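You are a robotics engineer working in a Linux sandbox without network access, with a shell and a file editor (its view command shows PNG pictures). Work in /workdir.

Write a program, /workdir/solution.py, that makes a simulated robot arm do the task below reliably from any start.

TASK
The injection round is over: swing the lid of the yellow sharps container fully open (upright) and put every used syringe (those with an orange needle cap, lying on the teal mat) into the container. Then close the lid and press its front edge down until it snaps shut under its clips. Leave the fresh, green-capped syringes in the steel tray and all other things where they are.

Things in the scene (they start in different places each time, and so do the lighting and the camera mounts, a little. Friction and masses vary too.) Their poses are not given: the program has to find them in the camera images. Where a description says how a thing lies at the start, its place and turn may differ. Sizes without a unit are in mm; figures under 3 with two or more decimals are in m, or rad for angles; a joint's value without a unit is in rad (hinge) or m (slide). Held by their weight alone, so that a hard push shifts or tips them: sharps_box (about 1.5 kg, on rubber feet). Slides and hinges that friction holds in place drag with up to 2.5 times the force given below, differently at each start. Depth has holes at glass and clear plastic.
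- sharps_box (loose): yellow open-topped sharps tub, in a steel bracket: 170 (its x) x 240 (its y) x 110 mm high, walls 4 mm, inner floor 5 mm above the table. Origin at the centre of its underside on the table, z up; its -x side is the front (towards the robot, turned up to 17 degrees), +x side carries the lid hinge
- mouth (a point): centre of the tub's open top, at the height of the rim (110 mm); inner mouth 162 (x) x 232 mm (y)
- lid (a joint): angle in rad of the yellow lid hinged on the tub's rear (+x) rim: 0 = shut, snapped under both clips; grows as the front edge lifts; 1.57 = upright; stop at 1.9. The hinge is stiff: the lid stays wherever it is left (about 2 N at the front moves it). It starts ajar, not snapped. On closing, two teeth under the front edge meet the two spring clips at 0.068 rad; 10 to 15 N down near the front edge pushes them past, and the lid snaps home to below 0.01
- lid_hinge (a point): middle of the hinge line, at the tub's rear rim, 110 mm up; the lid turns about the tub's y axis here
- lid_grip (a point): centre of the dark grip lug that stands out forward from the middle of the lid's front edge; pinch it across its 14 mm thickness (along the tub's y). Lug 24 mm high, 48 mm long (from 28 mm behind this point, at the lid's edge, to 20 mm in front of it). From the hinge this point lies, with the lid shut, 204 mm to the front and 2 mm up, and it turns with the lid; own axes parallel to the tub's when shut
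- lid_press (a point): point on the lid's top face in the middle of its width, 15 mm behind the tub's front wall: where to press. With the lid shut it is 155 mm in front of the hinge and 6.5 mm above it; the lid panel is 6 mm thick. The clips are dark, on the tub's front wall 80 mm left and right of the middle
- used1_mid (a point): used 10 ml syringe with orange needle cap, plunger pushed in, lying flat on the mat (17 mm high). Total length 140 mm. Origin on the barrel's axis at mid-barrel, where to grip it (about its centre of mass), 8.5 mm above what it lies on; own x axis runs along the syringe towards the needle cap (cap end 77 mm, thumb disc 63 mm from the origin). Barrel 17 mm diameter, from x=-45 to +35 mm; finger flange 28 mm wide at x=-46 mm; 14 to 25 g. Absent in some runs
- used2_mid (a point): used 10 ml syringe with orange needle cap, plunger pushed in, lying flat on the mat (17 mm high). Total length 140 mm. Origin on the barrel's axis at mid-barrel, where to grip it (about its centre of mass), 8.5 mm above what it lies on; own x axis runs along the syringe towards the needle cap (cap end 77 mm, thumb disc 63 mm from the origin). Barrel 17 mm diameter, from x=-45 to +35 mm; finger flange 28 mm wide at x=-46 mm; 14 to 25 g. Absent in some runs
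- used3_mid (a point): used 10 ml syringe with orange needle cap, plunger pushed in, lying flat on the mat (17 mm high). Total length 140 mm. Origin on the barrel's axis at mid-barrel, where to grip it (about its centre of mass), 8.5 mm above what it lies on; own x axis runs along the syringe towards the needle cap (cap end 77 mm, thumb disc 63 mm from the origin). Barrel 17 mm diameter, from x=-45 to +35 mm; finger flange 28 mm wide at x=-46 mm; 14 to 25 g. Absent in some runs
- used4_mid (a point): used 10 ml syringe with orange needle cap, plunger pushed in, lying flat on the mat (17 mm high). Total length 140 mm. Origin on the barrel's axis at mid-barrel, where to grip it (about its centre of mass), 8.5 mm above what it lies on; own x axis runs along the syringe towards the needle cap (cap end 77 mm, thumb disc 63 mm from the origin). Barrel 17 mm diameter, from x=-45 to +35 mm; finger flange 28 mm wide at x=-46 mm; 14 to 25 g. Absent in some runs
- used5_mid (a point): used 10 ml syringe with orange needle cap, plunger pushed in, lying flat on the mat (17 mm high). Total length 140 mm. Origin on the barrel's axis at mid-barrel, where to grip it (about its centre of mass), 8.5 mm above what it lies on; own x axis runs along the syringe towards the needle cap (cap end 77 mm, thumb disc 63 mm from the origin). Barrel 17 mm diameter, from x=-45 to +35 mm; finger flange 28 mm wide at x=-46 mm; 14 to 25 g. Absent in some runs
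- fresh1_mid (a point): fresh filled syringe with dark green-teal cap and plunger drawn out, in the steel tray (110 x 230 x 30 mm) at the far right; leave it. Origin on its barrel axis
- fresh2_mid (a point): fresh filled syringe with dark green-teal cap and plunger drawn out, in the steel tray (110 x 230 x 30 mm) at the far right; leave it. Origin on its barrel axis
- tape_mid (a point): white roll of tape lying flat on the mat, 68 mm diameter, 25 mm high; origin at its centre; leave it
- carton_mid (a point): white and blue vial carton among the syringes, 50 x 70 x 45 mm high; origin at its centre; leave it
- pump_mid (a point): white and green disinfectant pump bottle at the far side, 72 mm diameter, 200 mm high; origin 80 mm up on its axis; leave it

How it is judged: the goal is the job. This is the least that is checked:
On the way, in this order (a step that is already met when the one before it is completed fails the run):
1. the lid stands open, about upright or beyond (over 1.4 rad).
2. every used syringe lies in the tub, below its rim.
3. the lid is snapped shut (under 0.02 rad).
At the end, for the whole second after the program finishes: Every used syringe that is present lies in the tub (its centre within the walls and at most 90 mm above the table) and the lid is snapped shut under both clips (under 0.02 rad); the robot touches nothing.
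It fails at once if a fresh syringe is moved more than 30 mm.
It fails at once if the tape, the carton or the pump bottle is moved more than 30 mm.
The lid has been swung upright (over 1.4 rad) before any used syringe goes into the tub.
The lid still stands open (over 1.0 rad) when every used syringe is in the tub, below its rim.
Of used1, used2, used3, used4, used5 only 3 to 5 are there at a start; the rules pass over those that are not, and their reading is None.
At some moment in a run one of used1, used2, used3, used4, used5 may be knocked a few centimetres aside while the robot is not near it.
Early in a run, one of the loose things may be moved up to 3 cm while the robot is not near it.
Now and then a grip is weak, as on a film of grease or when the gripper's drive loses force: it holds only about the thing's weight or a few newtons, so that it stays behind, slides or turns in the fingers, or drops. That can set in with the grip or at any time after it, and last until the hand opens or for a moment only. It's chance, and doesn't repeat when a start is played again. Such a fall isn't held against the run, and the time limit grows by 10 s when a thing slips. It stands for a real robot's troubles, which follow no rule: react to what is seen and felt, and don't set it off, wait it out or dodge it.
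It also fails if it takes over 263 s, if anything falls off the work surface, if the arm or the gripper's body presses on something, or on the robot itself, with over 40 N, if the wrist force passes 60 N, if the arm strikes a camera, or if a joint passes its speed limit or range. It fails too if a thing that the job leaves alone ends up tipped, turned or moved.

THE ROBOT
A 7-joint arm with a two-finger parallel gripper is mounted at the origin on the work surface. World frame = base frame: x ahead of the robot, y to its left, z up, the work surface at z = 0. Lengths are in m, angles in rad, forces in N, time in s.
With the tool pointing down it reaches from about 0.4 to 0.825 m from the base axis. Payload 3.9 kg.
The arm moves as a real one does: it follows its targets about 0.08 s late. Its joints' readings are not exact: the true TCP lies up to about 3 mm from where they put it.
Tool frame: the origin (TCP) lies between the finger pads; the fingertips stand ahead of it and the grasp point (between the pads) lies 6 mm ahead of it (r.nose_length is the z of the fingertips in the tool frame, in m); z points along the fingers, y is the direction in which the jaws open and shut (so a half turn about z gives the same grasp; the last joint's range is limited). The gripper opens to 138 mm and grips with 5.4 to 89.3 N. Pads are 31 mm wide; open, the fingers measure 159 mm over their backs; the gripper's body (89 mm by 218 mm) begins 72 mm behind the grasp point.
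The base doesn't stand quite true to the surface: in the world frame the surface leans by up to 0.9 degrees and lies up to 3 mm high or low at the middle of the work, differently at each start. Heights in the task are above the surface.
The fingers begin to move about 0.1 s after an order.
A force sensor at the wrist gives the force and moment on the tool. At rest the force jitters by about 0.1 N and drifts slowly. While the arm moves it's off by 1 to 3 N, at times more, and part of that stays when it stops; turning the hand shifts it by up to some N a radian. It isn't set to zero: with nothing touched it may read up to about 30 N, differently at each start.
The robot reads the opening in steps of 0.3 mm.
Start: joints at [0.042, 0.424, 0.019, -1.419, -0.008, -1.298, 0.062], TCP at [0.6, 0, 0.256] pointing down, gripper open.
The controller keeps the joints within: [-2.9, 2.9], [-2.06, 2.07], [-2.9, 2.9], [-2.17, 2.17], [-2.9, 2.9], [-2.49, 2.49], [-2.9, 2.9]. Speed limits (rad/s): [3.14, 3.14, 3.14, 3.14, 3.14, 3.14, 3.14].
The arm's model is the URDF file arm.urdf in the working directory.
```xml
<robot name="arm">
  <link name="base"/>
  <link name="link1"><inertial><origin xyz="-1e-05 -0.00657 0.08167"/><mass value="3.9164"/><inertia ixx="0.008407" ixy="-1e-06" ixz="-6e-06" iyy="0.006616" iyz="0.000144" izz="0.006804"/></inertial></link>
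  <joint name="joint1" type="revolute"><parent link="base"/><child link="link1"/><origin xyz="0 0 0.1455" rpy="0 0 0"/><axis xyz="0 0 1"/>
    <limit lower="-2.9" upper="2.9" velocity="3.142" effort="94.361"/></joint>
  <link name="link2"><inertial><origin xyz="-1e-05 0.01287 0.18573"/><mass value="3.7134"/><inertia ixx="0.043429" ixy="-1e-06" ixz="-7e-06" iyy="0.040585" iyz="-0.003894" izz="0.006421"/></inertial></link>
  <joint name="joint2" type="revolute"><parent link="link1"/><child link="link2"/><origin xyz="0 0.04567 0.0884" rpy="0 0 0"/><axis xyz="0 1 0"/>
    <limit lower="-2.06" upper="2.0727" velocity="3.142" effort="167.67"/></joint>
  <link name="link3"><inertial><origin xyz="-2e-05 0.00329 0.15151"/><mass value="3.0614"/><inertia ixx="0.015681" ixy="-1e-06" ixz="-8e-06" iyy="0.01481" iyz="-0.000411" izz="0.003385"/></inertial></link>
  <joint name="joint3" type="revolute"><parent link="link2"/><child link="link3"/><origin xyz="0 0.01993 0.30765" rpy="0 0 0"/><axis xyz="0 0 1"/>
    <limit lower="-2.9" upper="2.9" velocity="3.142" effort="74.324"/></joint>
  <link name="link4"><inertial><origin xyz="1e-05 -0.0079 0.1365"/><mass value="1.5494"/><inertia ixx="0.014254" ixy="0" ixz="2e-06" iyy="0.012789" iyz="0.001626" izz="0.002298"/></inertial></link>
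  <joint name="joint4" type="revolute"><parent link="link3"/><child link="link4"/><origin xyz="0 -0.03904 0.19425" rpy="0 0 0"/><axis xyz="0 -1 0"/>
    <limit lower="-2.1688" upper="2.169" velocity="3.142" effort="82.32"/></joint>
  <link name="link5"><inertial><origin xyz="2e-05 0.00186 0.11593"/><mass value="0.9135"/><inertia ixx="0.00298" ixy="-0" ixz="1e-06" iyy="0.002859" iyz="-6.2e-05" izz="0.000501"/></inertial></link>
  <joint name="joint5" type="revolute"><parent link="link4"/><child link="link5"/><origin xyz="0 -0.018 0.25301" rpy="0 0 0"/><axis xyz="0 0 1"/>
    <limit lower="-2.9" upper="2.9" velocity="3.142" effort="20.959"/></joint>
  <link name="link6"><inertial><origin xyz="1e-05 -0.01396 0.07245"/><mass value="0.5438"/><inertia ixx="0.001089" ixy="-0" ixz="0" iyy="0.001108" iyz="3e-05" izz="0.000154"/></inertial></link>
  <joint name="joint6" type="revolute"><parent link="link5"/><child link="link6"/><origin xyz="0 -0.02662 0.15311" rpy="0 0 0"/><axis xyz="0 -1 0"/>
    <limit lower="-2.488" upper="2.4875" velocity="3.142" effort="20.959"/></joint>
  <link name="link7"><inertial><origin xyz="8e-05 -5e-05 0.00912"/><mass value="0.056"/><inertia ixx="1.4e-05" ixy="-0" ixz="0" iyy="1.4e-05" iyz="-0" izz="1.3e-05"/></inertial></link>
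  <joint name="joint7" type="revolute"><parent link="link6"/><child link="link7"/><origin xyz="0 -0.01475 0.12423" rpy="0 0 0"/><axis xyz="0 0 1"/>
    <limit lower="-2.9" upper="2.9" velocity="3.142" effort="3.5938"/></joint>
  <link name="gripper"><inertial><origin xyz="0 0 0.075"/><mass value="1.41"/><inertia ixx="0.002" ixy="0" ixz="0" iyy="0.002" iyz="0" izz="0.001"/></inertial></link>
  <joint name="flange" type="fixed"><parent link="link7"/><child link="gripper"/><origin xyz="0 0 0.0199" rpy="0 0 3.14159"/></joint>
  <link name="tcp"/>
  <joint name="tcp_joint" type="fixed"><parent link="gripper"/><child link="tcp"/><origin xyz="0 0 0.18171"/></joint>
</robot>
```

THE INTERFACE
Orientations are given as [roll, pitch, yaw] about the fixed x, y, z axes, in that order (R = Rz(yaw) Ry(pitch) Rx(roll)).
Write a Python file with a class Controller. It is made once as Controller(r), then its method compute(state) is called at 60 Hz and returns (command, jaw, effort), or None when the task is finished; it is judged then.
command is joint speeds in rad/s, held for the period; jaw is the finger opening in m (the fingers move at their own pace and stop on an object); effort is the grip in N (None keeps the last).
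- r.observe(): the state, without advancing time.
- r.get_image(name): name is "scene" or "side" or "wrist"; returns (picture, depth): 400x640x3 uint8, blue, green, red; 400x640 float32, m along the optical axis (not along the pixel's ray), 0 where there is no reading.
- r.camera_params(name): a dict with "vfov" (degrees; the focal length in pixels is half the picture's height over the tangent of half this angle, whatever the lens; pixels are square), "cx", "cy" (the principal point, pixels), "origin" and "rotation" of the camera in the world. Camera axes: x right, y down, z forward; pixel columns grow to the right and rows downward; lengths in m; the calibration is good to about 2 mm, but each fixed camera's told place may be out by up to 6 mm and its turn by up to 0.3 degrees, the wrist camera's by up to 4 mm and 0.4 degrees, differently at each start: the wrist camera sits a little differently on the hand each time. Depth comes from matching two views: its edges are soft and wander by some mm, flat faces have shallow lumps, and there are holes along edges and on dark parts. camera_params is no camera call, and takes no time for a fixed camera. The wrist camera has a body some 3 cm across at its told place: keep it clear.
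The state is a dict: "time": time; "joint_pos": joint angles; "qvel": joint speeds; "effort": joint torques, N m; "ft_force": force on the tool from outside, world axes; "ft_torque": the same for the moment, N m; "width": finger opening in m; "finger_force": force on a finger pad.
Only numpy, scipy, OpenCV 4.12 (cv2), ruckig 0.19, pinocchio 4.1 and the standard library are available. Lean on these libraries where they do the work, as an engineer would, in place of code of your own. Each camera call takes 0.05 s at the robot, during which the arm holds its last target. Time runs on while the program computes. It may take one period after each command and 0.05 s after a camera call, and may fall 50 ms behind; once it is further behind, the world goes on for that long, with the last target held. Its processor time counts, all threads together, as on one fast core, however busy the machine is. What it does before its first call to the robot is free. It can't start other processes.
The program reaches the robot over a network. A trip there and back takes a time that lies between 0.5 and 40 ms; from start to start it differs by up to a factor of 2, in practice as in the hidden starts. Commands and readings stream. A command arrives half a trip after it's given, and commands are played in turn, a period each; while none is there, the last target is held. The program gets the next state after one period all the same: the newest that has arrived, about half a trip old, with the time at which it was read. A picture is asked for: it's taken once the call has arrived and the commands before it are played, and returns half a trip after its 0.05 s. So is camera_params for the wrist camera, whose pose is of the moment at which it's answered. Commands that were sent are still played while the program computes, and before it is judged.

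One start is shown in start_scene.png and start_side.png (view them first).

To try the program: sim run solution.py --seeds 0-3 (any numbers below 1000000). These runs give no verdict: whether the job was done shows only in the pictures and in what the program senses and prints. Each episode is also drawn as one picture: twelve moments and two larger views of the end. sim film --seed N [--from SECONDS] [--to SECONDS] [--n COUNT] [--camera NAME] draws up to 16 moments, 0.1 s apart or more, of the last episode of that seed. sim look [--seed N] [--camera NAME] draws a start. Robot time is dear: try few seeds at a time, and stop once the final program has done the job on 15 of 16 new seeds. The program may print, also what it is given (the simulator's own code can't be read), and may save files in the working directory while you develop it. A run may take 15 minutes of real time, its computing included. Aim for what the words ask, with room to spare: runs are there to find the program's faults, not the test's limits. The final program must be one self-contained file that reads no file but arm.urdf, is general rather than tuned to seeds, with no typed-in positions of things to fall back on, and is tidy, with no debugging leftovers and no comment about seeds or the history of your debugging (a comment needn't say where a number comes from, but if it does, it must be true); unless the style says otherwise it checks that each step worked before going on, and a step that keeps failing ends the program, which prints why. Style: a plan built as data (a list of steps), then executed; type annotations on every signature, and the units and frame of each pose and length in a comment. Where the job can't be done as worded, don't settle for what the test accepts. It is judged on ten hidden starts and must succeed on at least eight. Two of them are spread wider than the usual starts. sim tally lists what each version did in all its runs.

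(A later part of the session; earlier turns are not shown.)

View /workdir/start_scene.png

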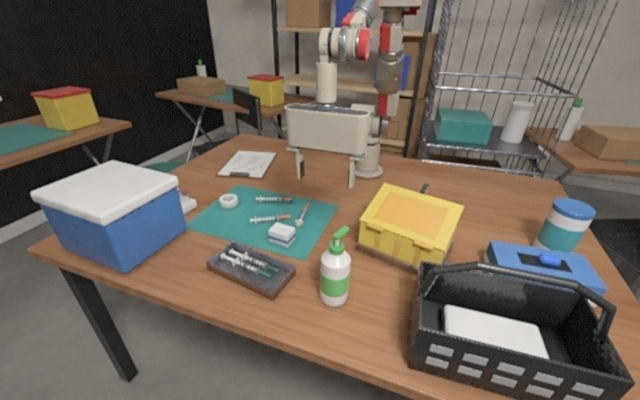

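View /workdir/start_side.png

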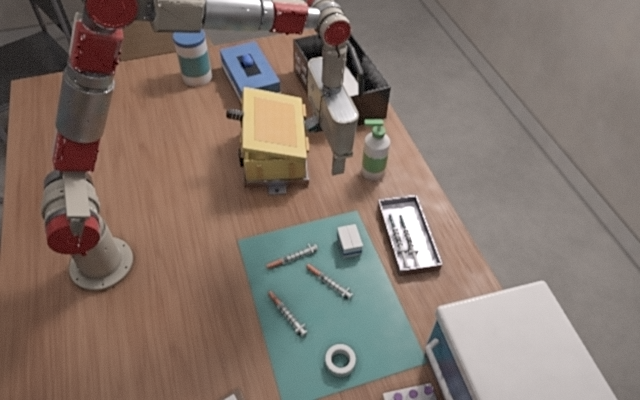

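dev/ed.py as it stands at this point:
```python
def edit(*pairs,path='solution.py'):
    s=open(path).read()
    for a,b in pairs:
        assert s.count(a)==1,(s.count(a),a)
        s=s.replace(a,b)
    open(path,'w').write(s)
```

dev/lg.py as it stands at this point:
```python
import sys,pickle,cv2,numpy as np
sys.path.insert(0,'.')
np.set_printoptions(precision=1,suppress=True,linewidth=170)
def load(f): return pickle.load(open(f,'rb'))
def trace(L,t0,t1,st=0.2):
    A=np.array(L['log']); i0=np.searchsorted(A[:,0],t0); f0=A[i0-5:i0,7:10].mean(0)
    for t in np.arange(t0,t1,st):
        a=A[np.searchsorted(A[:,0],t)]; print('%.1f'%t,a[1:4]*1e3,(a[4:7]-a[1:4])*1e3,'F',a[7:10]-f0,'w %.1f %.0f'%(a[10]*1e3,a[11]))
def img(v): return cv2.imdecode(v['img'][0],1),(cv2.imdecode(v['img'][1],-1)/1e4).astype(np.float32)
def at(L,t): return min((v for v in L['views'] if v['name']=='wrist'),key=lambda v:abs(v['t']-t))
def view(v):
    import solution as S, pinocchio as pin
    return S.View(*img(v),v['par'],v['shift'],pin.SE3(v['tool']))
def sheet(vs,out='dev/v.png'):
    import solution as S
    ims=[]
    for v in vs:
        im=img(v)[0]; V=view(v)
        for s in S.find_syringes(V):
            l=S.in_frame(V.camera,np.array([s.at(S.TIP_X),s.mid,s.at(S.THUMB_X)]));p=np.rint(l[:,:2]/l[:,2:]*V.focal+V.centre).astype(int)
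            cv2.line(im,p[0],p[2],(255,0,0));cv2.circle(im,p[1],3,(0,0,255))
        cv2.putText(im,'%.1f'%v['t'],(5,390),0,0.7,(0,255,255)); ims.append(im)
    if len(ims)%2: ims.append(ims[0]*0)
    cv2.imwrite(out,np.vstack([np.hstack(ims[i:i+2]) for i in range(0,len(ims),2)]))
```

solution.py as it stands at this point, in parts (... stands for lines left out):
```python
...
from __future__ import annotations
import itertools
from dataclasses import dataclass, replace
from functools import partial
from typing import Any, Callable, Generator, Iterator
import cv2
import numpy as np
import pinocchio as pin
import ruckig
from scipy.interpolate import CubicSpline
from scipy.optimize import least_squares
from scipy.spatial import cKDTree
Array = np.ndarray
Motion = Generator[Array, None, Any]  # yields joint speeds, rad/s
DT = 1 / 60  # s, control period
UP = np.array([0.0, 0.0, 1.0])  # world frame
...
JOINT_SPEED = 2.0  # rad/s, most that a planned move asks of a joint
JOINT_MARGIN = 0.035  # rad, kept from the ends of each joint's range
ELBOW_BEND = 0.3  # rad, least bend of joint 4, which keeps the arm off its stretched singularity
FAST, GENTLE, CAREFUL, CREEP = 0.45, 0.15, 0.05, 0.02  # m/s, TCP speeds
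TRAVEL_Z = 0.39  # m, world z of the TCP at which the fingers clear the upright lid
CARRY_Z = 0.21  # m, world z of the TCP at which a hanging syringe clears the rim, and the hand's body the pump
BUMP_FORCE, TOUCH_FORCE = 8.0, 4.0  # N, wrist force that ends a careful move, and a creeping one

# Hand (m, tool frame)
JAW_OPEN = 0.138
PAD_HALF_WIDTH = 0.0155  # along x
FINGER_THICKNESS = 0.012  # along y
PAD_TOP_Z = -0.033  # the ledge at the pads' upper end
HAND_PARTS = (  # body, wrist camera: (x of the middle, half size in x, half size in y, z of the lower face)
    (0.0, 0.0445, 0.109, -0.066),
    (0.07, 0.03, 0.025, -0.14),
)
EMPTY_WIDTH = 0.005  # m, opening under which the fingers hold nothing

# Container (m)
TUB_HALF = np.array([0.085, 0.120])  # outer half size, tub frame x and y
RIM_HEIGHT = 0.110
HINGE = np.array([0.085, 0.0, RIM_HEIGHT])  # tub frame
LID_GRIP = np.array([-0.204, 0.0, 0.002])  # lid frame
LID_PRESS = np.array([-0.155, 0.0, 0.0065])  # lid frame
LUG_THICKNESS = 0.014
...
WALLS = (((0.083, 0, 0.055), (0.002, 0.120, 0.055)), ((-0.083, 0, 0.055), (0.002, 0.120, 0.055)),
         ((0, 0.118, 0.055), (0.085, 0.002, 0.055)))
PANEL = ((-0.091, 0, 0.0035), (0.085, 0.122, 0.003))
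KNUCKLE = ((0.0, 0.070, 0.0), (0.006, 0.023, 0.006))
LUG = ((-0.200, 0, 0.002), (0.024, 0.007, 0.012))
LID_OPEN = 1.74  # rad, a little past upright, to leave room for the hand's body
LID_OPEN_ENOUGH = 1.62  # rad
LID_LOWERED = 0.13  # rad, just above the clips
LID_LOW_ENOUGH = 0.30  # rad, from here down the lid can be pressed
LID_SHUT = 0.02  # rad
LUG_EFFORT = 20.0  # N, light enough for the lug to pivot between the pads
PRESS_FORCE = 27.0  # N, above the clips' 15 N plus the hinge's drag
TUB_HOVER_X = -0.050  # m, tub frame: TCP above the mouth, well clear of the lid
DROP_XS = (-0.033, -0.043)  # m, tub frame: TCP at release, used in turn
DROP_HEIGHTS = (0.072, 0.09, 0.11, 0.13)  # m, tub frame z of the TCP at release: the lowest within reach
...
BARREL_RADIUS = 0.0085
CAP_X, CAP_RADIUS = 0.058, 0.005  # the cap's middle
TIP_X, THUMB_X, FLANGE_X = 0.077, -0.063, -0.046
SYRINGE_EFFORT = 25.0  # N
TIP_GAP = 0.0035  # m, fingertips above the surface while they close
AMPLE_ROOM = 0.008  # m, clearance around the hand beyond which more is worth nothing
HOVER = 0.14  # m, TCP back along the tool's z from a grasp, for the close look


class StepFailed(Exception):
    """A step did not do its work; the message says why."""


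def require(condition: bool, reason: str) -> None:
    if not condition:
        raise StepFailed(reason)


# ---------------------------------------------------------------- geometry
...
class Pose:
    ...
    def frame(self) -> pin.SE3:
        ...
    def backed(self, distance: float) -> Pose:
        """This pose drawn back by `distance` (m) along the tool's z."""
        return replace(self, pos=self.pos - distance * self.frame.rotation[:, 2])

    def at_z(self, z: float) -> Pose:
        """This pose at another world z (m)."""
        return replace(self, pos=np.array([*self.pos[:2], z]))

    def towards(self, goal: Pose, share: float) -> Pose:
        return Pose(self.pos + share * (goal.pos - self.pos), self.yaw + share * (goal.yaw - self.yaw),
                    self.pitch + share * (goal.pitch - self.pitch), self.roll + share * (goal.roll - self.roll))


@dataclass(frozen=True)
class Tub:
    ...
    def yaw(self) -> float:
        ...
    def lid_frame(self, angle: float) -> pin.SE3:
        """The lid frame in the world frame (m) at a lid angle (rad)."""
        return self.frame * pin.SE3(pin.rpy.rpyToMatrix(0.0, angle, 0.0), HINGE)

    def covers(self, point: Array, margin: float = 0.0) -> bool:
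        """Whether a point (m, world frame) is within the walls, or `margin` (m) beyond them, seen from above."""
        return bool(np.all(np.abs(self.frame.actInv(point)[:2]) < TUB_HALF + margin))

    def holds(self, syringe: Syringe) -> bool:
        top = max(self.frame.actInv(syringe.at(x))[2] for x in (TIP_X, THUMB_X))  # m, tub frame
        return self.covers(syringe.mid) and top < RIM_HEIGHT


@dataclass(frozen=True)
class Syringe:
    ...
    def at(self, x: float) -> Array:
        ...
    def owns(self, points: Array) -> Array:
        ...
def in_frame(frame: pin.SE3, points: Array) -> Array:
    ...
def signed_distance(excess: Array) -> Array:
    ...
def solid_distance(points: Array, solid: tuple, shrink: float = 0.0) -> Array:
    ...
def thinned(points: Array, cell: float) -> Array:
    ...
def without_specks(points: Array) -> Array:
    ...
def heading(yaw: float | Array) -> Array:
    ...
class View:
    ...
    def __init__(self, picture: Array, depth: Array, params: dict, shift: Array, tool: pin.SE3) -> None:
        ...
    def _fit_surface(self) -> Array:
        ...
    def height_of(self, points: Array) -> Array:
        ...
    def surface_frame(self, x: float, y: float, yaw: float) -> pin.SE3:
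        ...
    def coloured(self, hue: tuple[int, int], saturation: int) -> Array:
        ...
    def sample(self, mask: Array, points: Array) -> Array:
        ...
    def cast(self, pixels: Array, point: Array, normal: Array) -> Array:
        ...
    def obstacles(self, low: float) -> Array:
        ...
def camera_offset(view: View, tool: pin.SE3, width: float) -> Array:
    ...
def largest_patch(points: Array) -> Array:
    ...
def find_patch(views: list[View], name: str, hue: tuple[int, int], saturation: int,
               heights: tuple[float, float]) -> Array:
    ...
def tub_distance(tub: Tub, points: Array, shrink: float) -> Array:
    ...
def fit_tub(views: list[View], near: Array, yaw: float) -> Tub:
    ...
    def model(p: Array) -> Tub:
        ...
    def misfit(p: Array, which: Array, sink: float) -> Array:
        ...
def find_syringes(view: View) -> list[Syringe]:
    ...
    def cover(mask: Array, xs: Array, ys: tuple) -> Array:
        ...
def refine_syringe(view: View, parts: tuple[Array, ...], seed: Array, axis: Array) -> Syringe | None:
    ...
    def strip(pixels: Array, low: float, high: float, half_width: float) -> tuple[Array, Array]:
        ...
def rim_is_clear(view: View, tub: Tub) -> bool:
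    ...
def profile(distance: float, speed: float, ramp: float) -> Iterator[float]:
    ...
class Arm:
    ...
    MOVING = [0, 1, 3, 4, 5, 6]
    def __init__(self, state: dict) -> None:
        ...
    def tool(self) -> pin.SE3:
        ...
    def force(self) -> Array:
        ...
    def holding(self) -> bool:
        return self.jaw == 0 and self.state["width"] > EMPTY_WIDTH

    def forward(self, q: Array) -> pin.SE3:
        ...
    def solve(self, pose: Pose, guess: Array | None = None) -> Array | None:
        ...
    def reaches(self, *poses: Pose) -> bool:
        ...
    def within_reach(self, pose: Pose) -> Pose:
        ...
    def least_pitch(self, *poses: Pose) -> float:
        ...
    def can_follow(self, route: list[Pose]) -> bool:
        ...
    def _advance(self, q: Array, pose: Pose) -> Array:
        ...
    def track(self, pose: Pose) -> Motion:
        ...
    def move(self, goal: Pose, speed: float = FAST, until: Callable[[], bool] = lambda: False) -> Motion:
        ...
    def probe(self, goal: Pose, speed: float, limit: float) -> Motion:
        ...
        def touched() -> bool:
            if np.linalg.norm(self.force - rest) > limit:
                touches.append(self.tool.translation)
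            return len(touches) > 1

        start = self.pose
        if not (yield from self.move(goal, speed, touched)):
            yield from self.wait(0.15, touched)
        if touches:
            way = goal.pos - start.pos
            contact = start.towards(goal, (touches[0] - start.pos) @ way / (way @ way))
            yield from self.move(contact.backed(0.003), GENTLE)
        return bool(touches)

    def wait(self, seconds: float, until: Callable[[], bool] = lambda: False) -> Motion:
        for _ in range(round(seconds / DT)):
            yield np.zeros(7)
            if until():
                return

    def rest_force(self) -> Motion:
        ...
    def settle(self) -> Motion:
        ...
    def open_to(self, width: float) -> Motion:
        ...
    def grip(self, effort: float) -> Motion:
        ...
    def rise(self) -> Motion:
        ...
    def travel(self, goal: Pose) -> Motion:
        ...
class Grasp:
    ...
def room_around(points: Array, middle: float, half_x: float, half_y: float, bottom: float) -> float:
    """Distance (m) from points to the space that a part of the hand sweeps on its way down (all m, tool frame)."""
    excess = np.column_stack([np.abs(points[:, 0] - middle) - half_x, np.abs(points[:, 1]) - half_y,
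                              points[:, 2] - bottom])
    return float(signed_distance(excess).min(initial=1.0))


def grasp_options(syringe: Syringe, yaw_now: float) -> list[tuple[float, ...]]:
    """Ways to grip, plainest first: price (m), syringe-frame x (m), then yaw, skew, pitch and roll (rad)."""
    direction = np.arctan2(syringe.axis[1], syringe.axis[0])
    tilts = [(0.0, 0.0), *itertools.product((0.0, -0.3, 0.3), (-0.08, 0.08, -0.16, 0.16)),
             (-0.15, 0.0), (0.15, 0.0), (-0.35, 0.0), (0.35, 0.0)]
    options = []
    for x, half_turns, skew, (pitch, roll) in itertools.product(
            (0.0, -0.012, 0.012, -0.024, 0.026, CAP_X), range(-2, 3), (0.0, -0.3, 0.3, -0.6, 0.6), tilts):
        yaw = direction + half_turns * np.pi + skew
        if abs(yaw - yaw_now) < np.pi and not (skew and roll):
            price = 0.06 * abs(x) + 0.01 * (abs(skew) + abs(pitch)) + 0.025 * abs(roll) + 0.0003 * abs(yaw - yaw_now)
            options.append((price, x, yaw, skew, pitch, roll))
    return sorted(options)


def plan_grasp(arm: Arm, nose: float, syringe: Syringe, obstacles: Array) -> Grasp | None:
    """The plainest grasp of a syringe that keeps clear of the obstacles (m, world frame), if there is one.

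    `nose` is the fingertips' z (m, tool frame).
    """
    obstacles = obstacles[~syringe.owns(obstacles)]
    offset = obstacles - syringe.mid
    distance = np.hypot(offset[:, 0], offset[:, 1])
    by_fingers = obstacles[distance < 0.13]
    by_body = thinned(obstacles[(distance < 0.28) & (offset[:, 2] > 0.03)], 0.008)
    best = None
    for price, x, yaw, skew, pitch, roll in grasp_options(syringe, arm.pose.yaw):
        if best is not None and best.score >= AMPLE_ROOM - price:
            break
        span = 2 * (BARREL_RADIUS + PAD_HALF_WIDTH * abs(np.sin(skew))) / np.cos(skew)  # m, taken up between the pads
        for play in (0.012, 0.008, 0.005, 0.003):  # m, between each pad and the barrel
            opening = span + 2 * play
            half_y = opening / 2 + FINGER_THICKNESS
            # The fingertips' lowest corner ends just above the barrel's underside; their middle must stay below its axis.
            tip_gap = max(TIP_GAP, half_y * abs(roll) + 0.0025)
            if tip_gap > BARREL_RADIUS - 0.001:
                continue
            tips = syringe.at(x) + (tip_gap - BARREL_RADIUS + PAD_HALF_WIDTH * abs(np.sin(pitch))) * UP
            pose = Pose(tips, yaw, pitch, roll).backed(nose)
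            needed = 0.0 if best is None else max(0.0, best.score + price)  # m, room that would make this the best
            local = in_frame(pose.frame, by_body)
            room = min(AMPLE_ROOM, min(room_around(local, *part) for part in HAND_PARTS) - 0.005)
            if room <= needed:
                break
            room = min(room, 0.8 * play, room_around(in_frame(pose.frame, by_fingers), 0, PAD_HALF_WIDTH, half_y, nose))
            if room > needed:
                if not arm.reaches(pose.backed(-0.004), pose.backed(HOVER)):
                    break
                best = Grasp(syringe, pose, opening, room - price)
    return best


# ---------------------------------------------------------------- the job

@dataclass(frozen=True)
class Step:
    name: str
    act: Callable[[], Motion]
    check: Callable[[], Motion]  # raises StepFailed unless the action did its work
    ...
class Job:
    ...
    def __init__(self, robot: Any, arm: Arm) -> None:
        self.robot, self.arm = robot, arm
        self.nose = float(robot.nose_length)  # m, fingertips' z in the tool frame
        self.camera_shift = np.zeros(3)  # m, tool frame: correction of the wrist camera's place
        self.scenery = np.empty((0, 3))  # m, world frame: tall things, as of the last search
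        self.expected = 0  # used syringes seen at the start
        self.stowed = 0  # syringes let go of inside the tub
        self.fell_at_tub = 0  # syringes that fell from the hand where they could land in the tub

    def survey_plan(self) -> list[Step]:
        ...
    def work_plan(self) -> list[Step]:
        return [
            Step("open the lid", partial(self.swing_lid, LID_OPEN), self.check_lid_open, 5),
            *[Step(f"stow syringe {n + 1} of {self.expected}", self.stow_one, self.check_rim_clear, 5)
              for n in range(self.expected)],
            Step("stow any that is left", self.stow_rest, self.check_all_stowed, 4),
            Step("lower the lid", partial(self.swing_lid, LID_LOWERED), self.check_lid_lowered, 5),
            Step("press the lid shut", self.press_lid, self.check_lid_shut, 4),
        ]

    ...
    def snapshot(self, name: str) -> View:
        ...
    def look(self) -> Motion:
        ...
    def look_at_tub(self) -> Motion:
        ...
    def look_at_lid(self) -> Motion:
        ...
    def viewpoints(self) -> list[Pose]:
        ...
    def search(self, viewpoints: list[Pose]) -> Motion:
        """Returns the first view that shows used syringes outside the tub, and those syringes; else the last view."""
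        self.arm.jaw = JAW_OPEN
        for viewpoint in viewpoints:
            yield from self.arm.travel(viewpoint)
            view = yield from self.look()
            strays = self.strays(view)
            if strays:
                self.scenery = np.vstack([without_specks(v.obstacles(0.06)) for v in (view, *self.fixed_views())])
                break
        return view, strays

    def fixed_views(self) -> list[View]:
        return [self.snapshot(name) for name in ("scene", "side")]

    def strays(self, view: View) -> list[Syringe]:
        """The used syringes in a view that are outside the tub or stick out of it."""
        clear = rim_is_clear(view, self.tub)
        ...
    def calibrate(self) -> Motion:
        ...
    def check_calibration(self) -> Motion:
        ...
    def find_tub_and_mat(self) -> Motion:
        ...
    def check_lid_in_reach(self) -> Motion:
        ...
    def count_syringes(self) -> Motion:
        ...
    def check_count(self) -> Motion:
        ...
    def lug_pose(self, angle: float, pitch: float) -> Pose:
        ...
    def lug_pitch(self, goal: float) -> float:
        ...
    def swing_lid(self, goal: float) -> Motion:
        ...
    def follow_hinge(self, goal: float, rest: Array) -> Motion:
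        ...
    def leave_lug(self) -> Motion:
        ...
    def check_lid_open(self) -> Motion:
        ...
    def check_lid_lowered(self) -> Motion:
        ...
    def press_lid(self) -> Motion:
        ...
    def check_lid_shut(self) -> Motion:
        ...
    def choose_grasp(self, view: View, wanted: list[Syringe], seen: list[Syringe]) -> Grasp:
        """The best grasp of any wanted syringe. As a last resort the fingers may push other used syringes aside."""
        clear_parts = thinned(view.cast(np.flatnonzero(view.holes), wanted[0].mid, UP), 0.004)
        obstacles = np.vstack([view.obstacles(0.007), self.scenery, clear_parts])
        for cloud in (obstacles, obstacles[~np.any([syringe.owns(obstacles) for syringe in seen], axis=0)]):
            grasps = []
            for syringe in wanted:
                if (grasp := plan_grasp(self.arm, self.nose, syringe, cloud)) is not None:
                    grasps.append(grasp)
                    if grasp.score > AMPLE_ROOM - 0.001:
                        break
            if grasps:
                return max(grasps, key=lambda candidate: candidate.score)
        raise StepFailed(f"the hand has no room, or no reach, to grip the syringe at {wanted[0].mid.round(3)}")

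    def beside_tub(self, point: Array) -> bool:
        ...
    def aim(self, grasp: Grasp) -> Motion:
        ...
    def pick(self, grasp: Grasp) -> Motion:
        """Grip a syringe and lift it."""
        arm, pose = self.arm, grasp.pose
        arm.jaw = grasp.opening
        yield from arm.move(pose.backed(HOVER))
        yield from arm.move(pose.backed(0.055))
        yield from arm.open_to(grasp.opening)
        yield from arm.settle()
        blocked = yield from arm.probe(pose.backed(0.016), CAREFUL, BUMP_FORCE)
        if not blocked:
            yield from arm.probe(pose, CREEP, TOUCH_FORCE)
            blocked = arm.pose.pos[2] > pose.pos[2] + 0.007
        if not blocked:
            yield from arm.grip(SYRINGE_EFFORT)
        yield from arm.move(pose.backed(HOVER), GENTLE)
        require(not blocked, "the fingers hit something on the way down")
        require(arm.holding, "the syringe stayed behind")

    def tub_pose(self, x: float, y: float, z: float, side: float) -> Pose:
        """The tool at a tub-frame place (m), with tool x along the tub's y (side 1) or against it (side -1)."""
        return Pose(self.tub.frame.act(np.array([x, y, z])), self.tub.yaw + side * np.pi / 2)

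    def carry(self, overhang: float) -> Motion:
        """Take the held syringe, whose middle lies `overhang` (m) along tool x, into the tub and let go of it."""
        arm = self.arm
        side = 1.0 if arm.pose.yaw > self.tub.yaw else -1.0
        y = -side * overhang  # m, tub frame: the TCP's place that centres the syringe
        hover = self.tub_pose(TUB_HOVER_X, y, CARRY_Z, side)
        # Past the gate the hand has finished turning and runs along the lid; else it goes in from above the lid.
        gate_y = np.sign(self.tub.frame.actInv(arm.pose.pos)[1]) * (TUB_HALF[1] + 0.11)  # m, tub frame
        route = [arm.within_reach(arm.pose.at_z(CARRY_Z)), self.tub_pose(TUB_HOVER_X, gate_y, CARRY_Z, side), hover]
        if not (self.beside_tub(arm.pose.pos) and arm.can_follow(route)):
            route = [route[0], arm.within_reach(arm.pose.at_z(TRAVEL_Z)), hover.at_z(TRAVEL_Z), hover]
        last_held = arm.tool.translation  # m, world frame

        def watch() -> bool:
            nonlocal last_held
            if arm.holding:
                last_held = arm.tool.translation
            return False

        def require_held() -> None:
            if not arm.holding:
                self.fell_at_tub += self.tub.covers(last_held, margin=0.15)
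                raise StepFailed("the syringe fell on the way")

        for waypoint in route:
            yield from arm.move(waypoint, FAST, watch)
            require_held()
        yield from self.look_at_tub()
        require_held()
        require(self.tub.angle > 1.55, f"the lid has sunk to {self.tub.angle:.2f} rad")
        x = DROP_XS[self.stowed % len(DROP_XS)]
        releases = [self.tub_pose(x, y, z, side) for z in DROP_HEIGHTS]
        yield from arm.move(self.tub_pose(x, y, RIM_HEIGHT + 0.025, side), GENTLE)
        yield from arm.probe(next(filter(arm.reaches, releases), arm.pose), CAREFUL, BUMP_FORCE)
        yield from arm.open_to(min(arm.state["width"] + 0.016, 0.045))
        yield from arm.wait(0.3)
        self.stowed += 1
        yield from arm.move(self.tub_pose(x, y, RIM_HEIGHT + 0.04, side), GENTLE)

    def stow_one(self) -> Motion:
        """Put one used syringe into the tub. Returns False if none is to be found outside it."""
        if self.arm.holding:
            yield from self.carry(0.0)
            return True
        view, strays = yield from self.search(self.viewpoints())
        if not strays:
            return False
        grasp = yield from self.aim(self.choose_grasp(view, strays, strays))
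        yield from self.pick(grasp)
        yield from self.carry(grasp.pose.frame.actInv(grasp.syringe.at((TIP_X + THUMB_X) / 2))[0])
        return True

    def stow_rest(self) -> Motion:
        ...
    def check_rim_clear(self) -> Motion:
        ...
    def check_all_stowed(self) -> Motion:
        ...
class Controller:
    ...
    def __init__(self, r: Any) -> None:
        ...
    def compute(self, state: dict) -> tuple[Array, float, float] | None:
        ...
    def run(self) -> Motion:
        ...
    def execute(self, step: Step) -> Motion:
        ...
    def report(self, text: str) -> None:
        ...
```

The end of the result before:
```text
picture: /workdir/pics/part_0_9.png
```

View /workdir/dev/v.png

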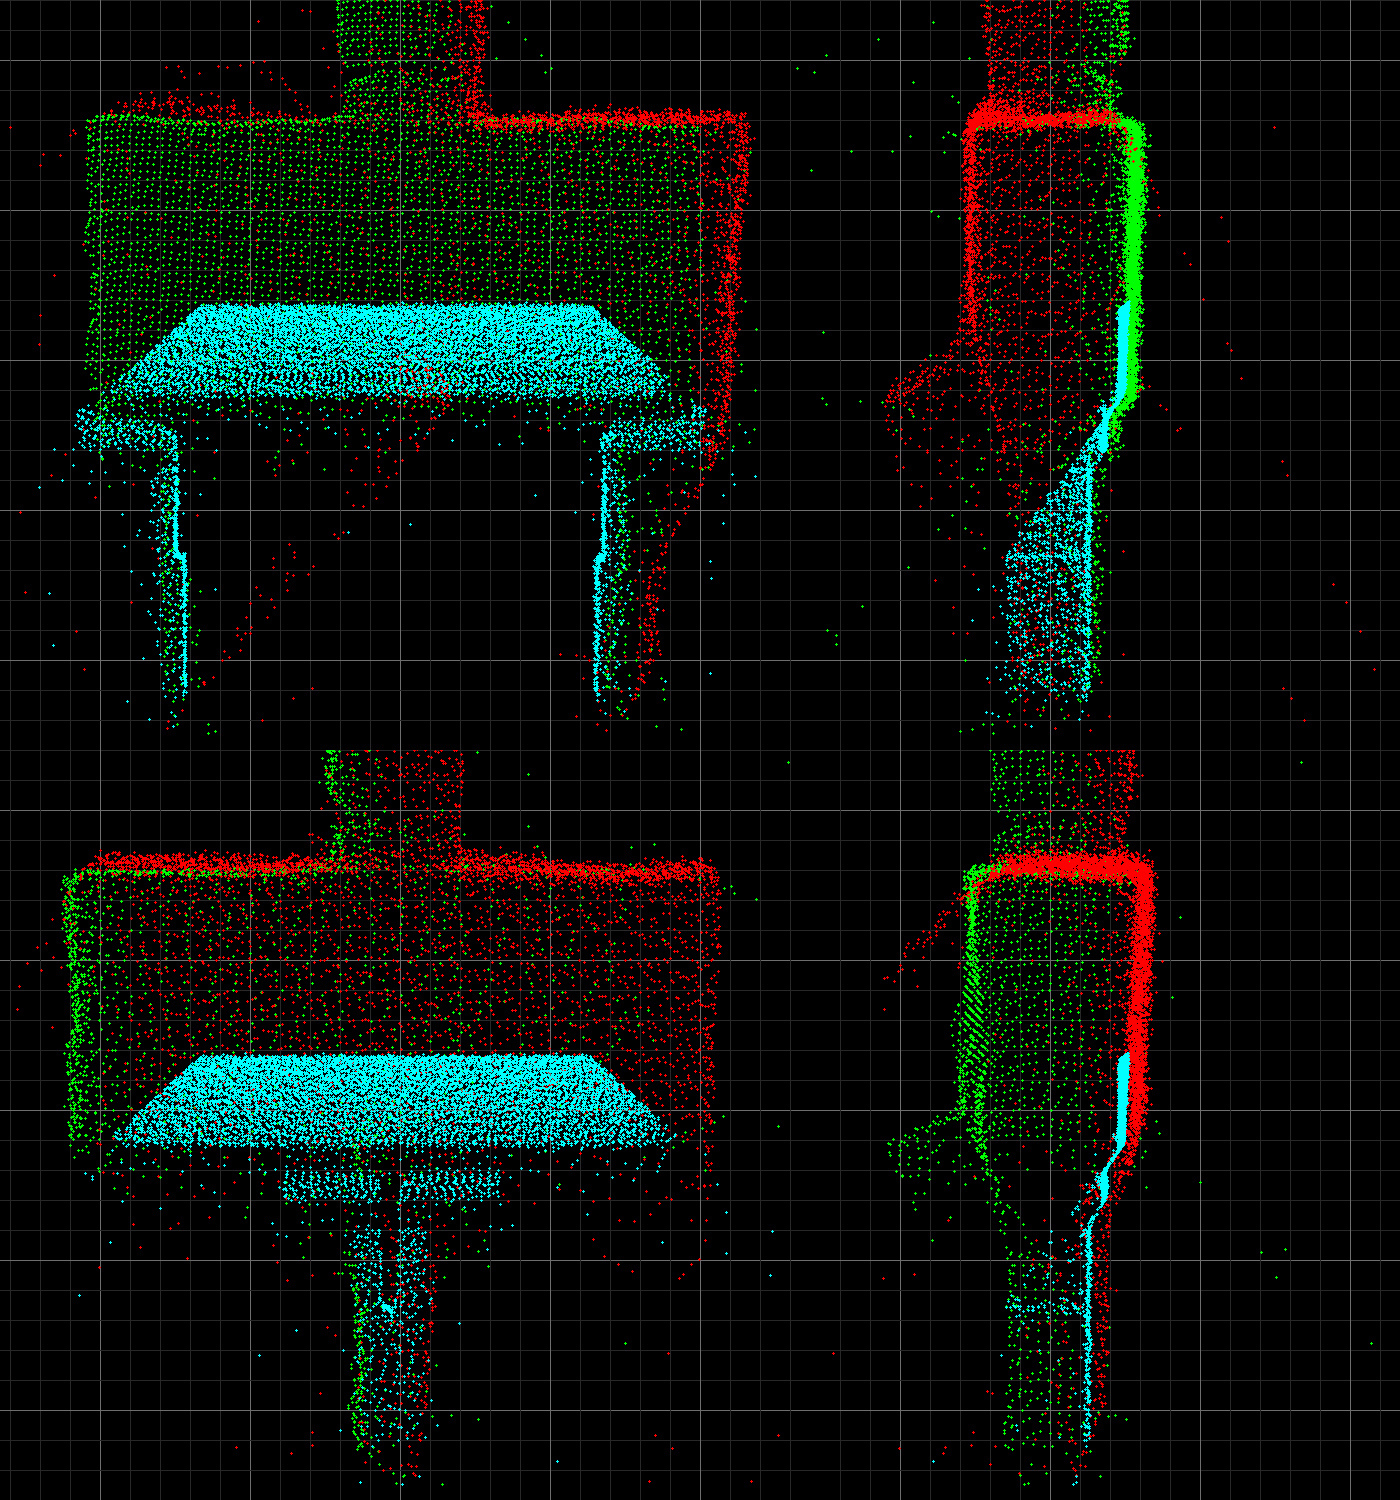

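```bash
cd /workdir; cat > /tmp/e.py <<'E'
import sys; sys.path.insert(0,'dev')
from ed import edit
s=open('solution.py').read()
def between(a,b): 
    i=s.index(a); return s[i:s.index(b,i)]
edit(
(between("HAND_PARTS = (","EMPTY_WIDTH"),'''HAND_PARTS = (  # (x of the middle, half size in x, half size in y, z of the lower face)
    (0.0, 0.031, 0.109, -0.080),  # body
    (-0.04, 0.02, 0.03, -0.066),  # boss on the body's back
    (0.0, 0.022, 0.058, -0.066),  # finger carriages, at the opening for a syringe
    (0.07, 0.03, 0.025, -0.14),  # wrist camera
)
'''),
("    def holds(self",'''    def outline(self) -> Array:
        """Points (m, world frame) spread through the walls and the lid."""
        lid, clouds = self.lid_frame(self.angle), []
        for frame, (middle, half) in [(self.frame, wall) for wall in WALLS] + [(lid, PANEL), (lid, LUG)]:
            axes = [np.linspace(m - h, m + h, int(h / 0.004) + 2) for m, h in zip(middle, half)]
            grid = np.stack(np.meshgrid(*axes), axis=-1).reshape(-1, 3)
            clouds.append(np.vstack([grid, grid * [1, -1, 1]]) @ frame.rotation.T + frame.translation)
        return np.vstack(clouds)

    def holds(self'''),
("                self.scenery = np.vstack([without_specks(v.obstacles(0.06)) for v in (view, *self.fixed_views())])\n",
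"                self.update_scenery(view)\n"),
("    def fixed_views(",'''    def update_scenery(self, view: View) -> None:
        """Note the tall things. The fixed cameras are too coarse for the tub, so its fitted shape stands in there."""
        coarse = np.vstack([without_specks(fixed.obstacles(0.06)) for fixed in self.fixed_views()])
        self.scenery = np.vstack([coarse[tub_distance(self.tub, coarse, 0.0) > 0.035], self.tub.outline(),
                                  without_specks(view.obstacles(0.06))])

    def fixed_views('''),
("(-0.08, 0.08, -0.16, 0.16)),","(-0.08, 0.08, -0.16, 0.16, -0.24, 0.24)),"),
("            # The fingertips' lowest corner ends just above the barrel's underside; their middle must stay below its axis.\n            tip_gap = max(TIP_GAP, half_y * abs(roll) + 0.0025)",
"            # With roll one fingertip hangs low; the other must still reach below the barrel's axis.\n            tip_gap = max(TIP_GAP, half_y * abs(roll) + 0.0015)"),
("contact.backed(0.003)","contact.backed(0.0025)"),
("def plan_grasp(arm: Arm, nose: float, syringe: Syringe, obstacles: Array) -> Grasp | None:","def plan_grasp(arm: Arm, nose: float, syringe: Syringe, obstacles: Array, blocked: list[Pose]) -> Grasp | None:"),
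("    `nose` is the fingertips' z (m, tool frame).\n","    `nose` is the fingertips' z (m, tool frame); `blocked` are poses that the hand has failed to get down to.\n"),
("                if not arm.reaches(pose.backed(-0.004), pose.backed(HOVER)):","                if any(pose.is_near(bad) for bad in blocked) or not arm.reaches(pose.backed(-0.004), pose.backed(HOVER)):"),
("    def towards(self",'''    def is_near(self, other: Pose) -> bool:
        apart = pin.log6(self.frame.actInv(other.frame))
        return bool(np.linalg.norm(apart.linear) < 0.008 and np.linalg.norm(apart.angular) < 0.06)

    def towards(self'''),
("syringe, cloud)) is not None","syringe, cloud, self.blocked)) is not None"),
("        self.expected = 0  #","        self.blocked: list[Pose] = []  # grasps on the way to which the hand hit something\n        self.expected = 0  #"),
(between("        if not blocked:\n            yield from arm.grip(","        require(not blocked"),'''        if blocked:
            self.blocked.append(pose)
        else:
            yield from arm.grip(SYRINGE_EFFORT)
        yield from arm.withdraw(pose.backed(HOVER))
'''),
("        yield from arm.move(self.tub_pose(x, y, RIM_HEIGHT + 0.04, side), GENTLE)","        yield from arm.withdraw(self.tub_pose(x, y, RIM_HEIGHT + 0.06, side))"),
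("    def wait(self",'''    def withdraw(self, goal: Pose) -> Motion:
        """Back out of a narrow place, slowly at first: the arm swerves by some mm when it starts briskly."""
        yield from self.move(self.pose.backed(0.015), CAREFUL)
        yield from self.move(goal, GENTLE)

    def wait(self'''),
("self.stow_one, self.check_rim_clear, 5)","self.stow_one, self.check_rim_clear, 6)"),
("self.check_all_stowed, 4)","self.check_all_stowed, 5)"),
)
E
python /tmp/e.py; python - <<'E'
import sys,time; sys.path.insert(0,'dev')
from lg import *
import solution as S, pinocchio as pin
np.set_printoptions(precision=3)
L=load('dev/data/r21260_2187.pkl'); v=at(L,107); V=view(v); tub=S.Tub(pin.SE3(v['tub'][0]),v['tub'][1])
arm=S.Arm({'joint_pos':[0.042, 0.424, 0.019, -1.419, -0.008, -1.298, 0.062]})
s=[x for x in S.find_syringes(V) if not tub.holds(x)][0]; print(tub.frame.actInv(s.mid))
ob=np.vstack([V.obstacles(.007),tub.outline(),S.thinned(V.cast(np.flatnonzero(V.holes),s.mid,S.UP),.004)])
t=time.time();print(S.plan_grasp(arm,.017,s,ob,[]),time.time()-t)
print('synthetic: rows = distance from wall, cols = heading')
for x in (-0.06,0.0,0.05):
  for d in (.03,.04,.06,.08,.1):
    r=[]
    for a in (0,.3,.6,1.,1.57):
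        sy=S.Syringe(tub.frame.act(np.array([x,-.12-d-.07*np.sin(a),.0085])),S.heading(tub.yaw+a),True);t=time.time();g=S.plan_grasp(arm,.017,sy,tub.outline(),[]);r.append('%s(%.1fs)'%('none' if g is None else '%.4f'%g.score,time.time()-t))
    print(x,d,r)
for r0 in (.34,.37,.40,.43):
    print(r0,[None if (g:=S.plan_grasp(arm,.017,S.Syringe(np.array([r0,0,.0085]),S.heading(np.float64(a)),True),tub.outline(),[])) is None else round(g.score,4) for a in (0,.5,1,1.57)])
E
```

```text
[-0.014 -0.151  0.006]
None 0.390002965927124
synthetic: rows = distance from wall, cols = heading
-0.06 0.03 ['-0.0080(0.3s)', '0.0029(0.1s)', '0.0063(0.0s)', '0.0076(0.0s)', '0.0076(0.0s)']
-0.06 0.04 ['-0.0037(0.3s)', '0.0029(0.1s)', '0.0063(0.0s)', '0.0076(0.0s)', '0.0076(0.0s)']
-0.06 0.06 ['-0.0001(0.2s)', '0.0036(0.0s)', '0.0070(0.0s)', '0.0076(0.0s)', '0.0076(0.0s)']
-0.06 0.08 ['0.0006(0.1s)', '0.0049(0.0s)', '0.0078(0.0s)', '0.0076(0.0s)', '0.0076(0.0s)']
-0.06 0.1 ['0.0039(0.0s)', '0.0071(0.0s)', '0.0078(0.0s)', '0.0076(0.0s)', '0.0076(0.0s)']
0.0 0.03 ['none(0.3s)', '-0.0037(0.3s)', '0.0009(0.1s)', '0.0069(0.0s)', '0.0076(0.0s)']
0.0 0.04 ['none(0.3s)', '-0.0033(0.3s)', '0.0017(0.1s)', '0.0076(0.0s)', '0.0076(0.0s)']
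0.0 0.06 ['-0.0037(0.3s)', '-0.0006(0.2s)', '0.0053(0.0s)', '0.0076(0.0s)', '0.0076(0.0s)']
0.0 0.08 ['-0.0006(0.2s)', '0.0039(0.0s)', '0.0078(0.0s)', '0.0076(0.0s)', '0.0076(0.0s)']
0.0 0.1 ['0.0039(0.0s)', '0.0078(0.0s)', '0.0078(0.0s)', '0.0076(0.0s)', '0.0076(0.0s)']
0.05 0.03 ['-0.0025(0.3s)', '-0.0037(0.3s)', '0.0008(0.1s)', '0.0067(0.0s)', '0.0076(0.0s)']
0.05 0.04 ['-0.0005(0.2s)', '-0.0024(0.3s)', '0.0017(0.1s)', '0.0074(0.0s)', '0.0076(0.0s)']
0.05 0.06 ['-0.0005(0.2s)', '-0.0006(0.2s)', '0.0052(0.0s)', '0.0076(0.0s)', '0.0076(0.0s)']
0.05 0.08 ['-0.0000(0.2s)', '0.0031(0.0s)', '0.0078(0.0s)', '0.0076(0.0s)', '0.0076(0.0s)']
0.05 0.1 ['0.0032(0.0s)', '0.0071(0.0s)', '0.0078(0.0s)', '0.0076(0.0s)', '0.0076(0.0s)']
0.34 [np.float64(0.0045), np.float64(0.0043), np.float64(-0.0), np.float64(-0.0071)]
0.37 [np.float64(0.0049), np.float64(0.0043), np.float64(0.0035), np.float64(0.0005)]
0.4 [np.float64(0.0065), np.float64(0.0063), np.float64(0.0046), np.float64(0.0033)]
0.43 [np.float64(0.0073), np.float64(0.0071), np.float64(0.007), np.float64(0.006)]
```

```bash
cd /workdir; cat > /tmp/e.py <<'E'
import sys; sys.path.insert(0,'dev')
from ed import edit
s=open('solution.py').read()
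def between(a,b): 
    i=s.index(a); return s[i:s.index(b,i)]
edit(
("def require(condition",'''class NoRoom(StepFailed):
    """No grasp of a syringe fits between the obstacles (m, world frame) and within the arm's reach."""

    def __init__(self, syringe: Syringe, obstacles: Array) -> None:
        super().__init__(f"the hand has no room, or no reach, to grip the syringe at {syringe.mid.round(3)}")
        self.syringe, self.obstacles = syringe, obstacles


def require(condition'''),
('''raise StepFailed(f"the hand has no room, or no reach, to grip the syringe at {wanted[0].mid.round(3)}")''',"raise NoRoom(wanted[0], obstacles)"),
("def grasp_options(",'''def body_room(pose: Pose, obstacles: Array) -> float:
    """Room to spare (m) between obstacles (m, world frame) and the hand above its fingers, coming down to a pose."""
    local = in_frame(pose.frame, obstacles)
    return min(room_around(local, *part) for part in HAND_PARTS) - 0.005


def grasp_options('''),
("            local = in_frame(pose.frame, by_body)\n            room = min(AMPLE_ROOM, min(room_around(local, *part) for part in HAND_PARTS) - 0.005)\n","            room = min(AMPLE_ROOM, body_room(pose, by_body))\n"),
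("# ---------------------------------------------------------------- the job",'''def plan_drag(arm: Arm, nose: float, syringe: Syringe, obstacles: Array) -> tuple[Pose, Array] | None:
    """Where to set the shut fingers on a barrel, and the shift (m, world frame) that takes it where it can be gripped.

    `nose` is the fingertips' z (m, tool frame); the obstacles are in m, world frame.
    """
    obstacles = obstacles[~syringe.owns(obstacles) & (np.hypot(*(obstacles - syringe.mid)[:, :2].T) < 0.3)]
    direction = np.arctan2(syringe.axis[1], syringe.axis[0])
    for length, side in itertools.product((0.045, 0.03), (-1, 1)):  # m, and to which side
        shift = length * heading(direction + side * np.pi / 2)
        on_the_way = [replace(syringe, mid=syringe.mid + share * shift) for share in (0.4, 0.7, 1.0, 1.15)]
        if any(place.owns(obstacles).sum() > 2 for place in on_the_way):
            continue
        if plan_grasp(arm, nose, on_the_way[2], obstacles, []) is None:
            continue
        tips = syringe.mid + BARREL_RADIUS * UP + 0.005 * shift / length
        for pitch, half_turns in itertools.product((0.0, -0.15, 0.15, -0.3, 0.3), (-1.5, -0.5, 0.5, 1.5)):
            start = Pose(tips, direction + half_turns * np.pi, pitch).backed(nose)
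            ends = [start, replace(start, pos=start.pos + shift)]
            if (all(body_room(pose, obstacles) > 0 for pose in ends)
                    and room_around(in_frame(start.frame, obstacles), 0, PAD_HALF_WIDTH, FINGER_THICKNESS, nose) > 0
                    and arm.reaches(*[pose.backed(gap) for pose in ends for gap in (-0.008, HOVER)])):
                return start, shift
    return None


# ---------------------------------------------------------------- the job'''),
("    def tub_pose(self",'''    def drag_clear(self, syringe: Syringe, obstacles: Array) -> Motion:
        """Slide a syringe away from the obstacles (m, world frame) under the fingertips, if there is a way."""
        arm = self.arm
        drag = plan_drag(arm, self.nose, syringe, obstacles)
        if drag is None:
            return
        start, shift = drag
        arm.jaw = 0.0
        yield from arm.travel(start.backed(HOVER))
        yield from arm.move(start.backed(0.04))
        yield from arm.settle()
        if (yield from arm.probe(start.backed(-0.006), CREEP, TOUCH_FORCE)) and arm.pose.pos[2] < start.pos[2] + 0.01:
            yield from arm.move(arm.pose.backed(-PROBE_RELIEF), CREEP)
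            yield from arm.move(replace(arm.pose, pos=arm.pose.pos + shift), CAREFUL)
        yield from arm.withdraw(arm.pose.backed(HOVER))

    def tub_pose(self'''),
("contact.backed(0.0025)","contact.backed(PROBE_RELIEF)"),
("\n# Hand (m, tool frame)","PROBE_RELIEF = 0.0025  # m, drawn back along the tool's z after a contact\n\n# Hand (m, tool frame)"),
("        grasp = yield from self.aim(self.choose_grasp(view, strays, strays))\n",'''        try:
            grasp = yield from self.aim(self.choose_grasp(view, strays, strays))
        except NoRoom as cramped:
            yield from self.drag_clear(cramped.syringe, cramped.obstacles)
            raise
'''),
)
E
python /tmp/e.py; python - <<'E'
import sys,time; sys.path.insert(0,'dev')
from lg import *
import solution as S, pinocchio as pin
np.set_printoptions(precision=3)
L=load('dev/data/r21260_2187.pkl')
for tt in (107,109.6,111.7):
  v=at(L,tt); V=view(v); tub=S.Tub(pin.SE3(v['tub'][0]),v['tub'][1])
  arm=S.Arm({'joint_pos':[0.042, 0.424, 0.019, -1.419, -0.008, -1.298, 0.062]})
  s=[x for x in S.find_syringes(V) if not tub.holds(x)][0]; print(tub.frame.actInv(s.mid),s.axis@tub.frame.rotation)
  ob=np.vstack([V.obstacles(.007),tub.outline(),S.thinned(V.cast(np.flatnonzero(V.holes),s.mid,S.UP),.004)])
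  t=time.time();print(S.plan_drag(arm,.017,s,ob),time.time()-t)
E
cat >> dev/hooks.py <<'E'
_wrap(Job, 'drag_clear', lambda s, o, sy, ob: print(_t(s.arm), 'dragged', sy.mid))
E
sed -i 's/print(.drops., _drops)/_drops = _drops if abs(st["ft_force"][0]-2.187)<0.4 or abs(st["ft_force"][0]+2.187)<0.4 else [rng.uniform(-0.14,-0.10), rng.uniform(-0.22,-0.14), rng.uniform(-0.2,-0.12)]; print("drops", _drops)/' dev/inject.py
```

```text
[-0.014 -0.151  0.006] [-0.982  0.187 -0.01 ]
(Pose(pos=array([0.584, 0.01 , 0.029]), yaw=np.float64(1.5564242171492189), pitch=-0.15, roll=0.0), array([-0.001, -0.045,  0.   ])) 0.34452271461486816
[-0.013 -0.148  0.006] [-0.982  0.189 -0.01 ]
(Pose(pos=array([0.584, 0.014, 0.03 ]), yaw=np.float64(1.55353103671955), pitch=-0.15, roll=0.0), array([-0.001, -0.045,  0.   ])) 0.3631606101989746
[-0.013 -0.149  0.006] [-0.981  0.194 -0.01 ]
(Pose(pos=array([0.585, 0.013, 0.03 ]), yaw=np.float64(1.5485482710484062), pitch=-0.15, roll=0.0), array([-0.001, -0.045,  0.   ])) 0.40384650230407715
```

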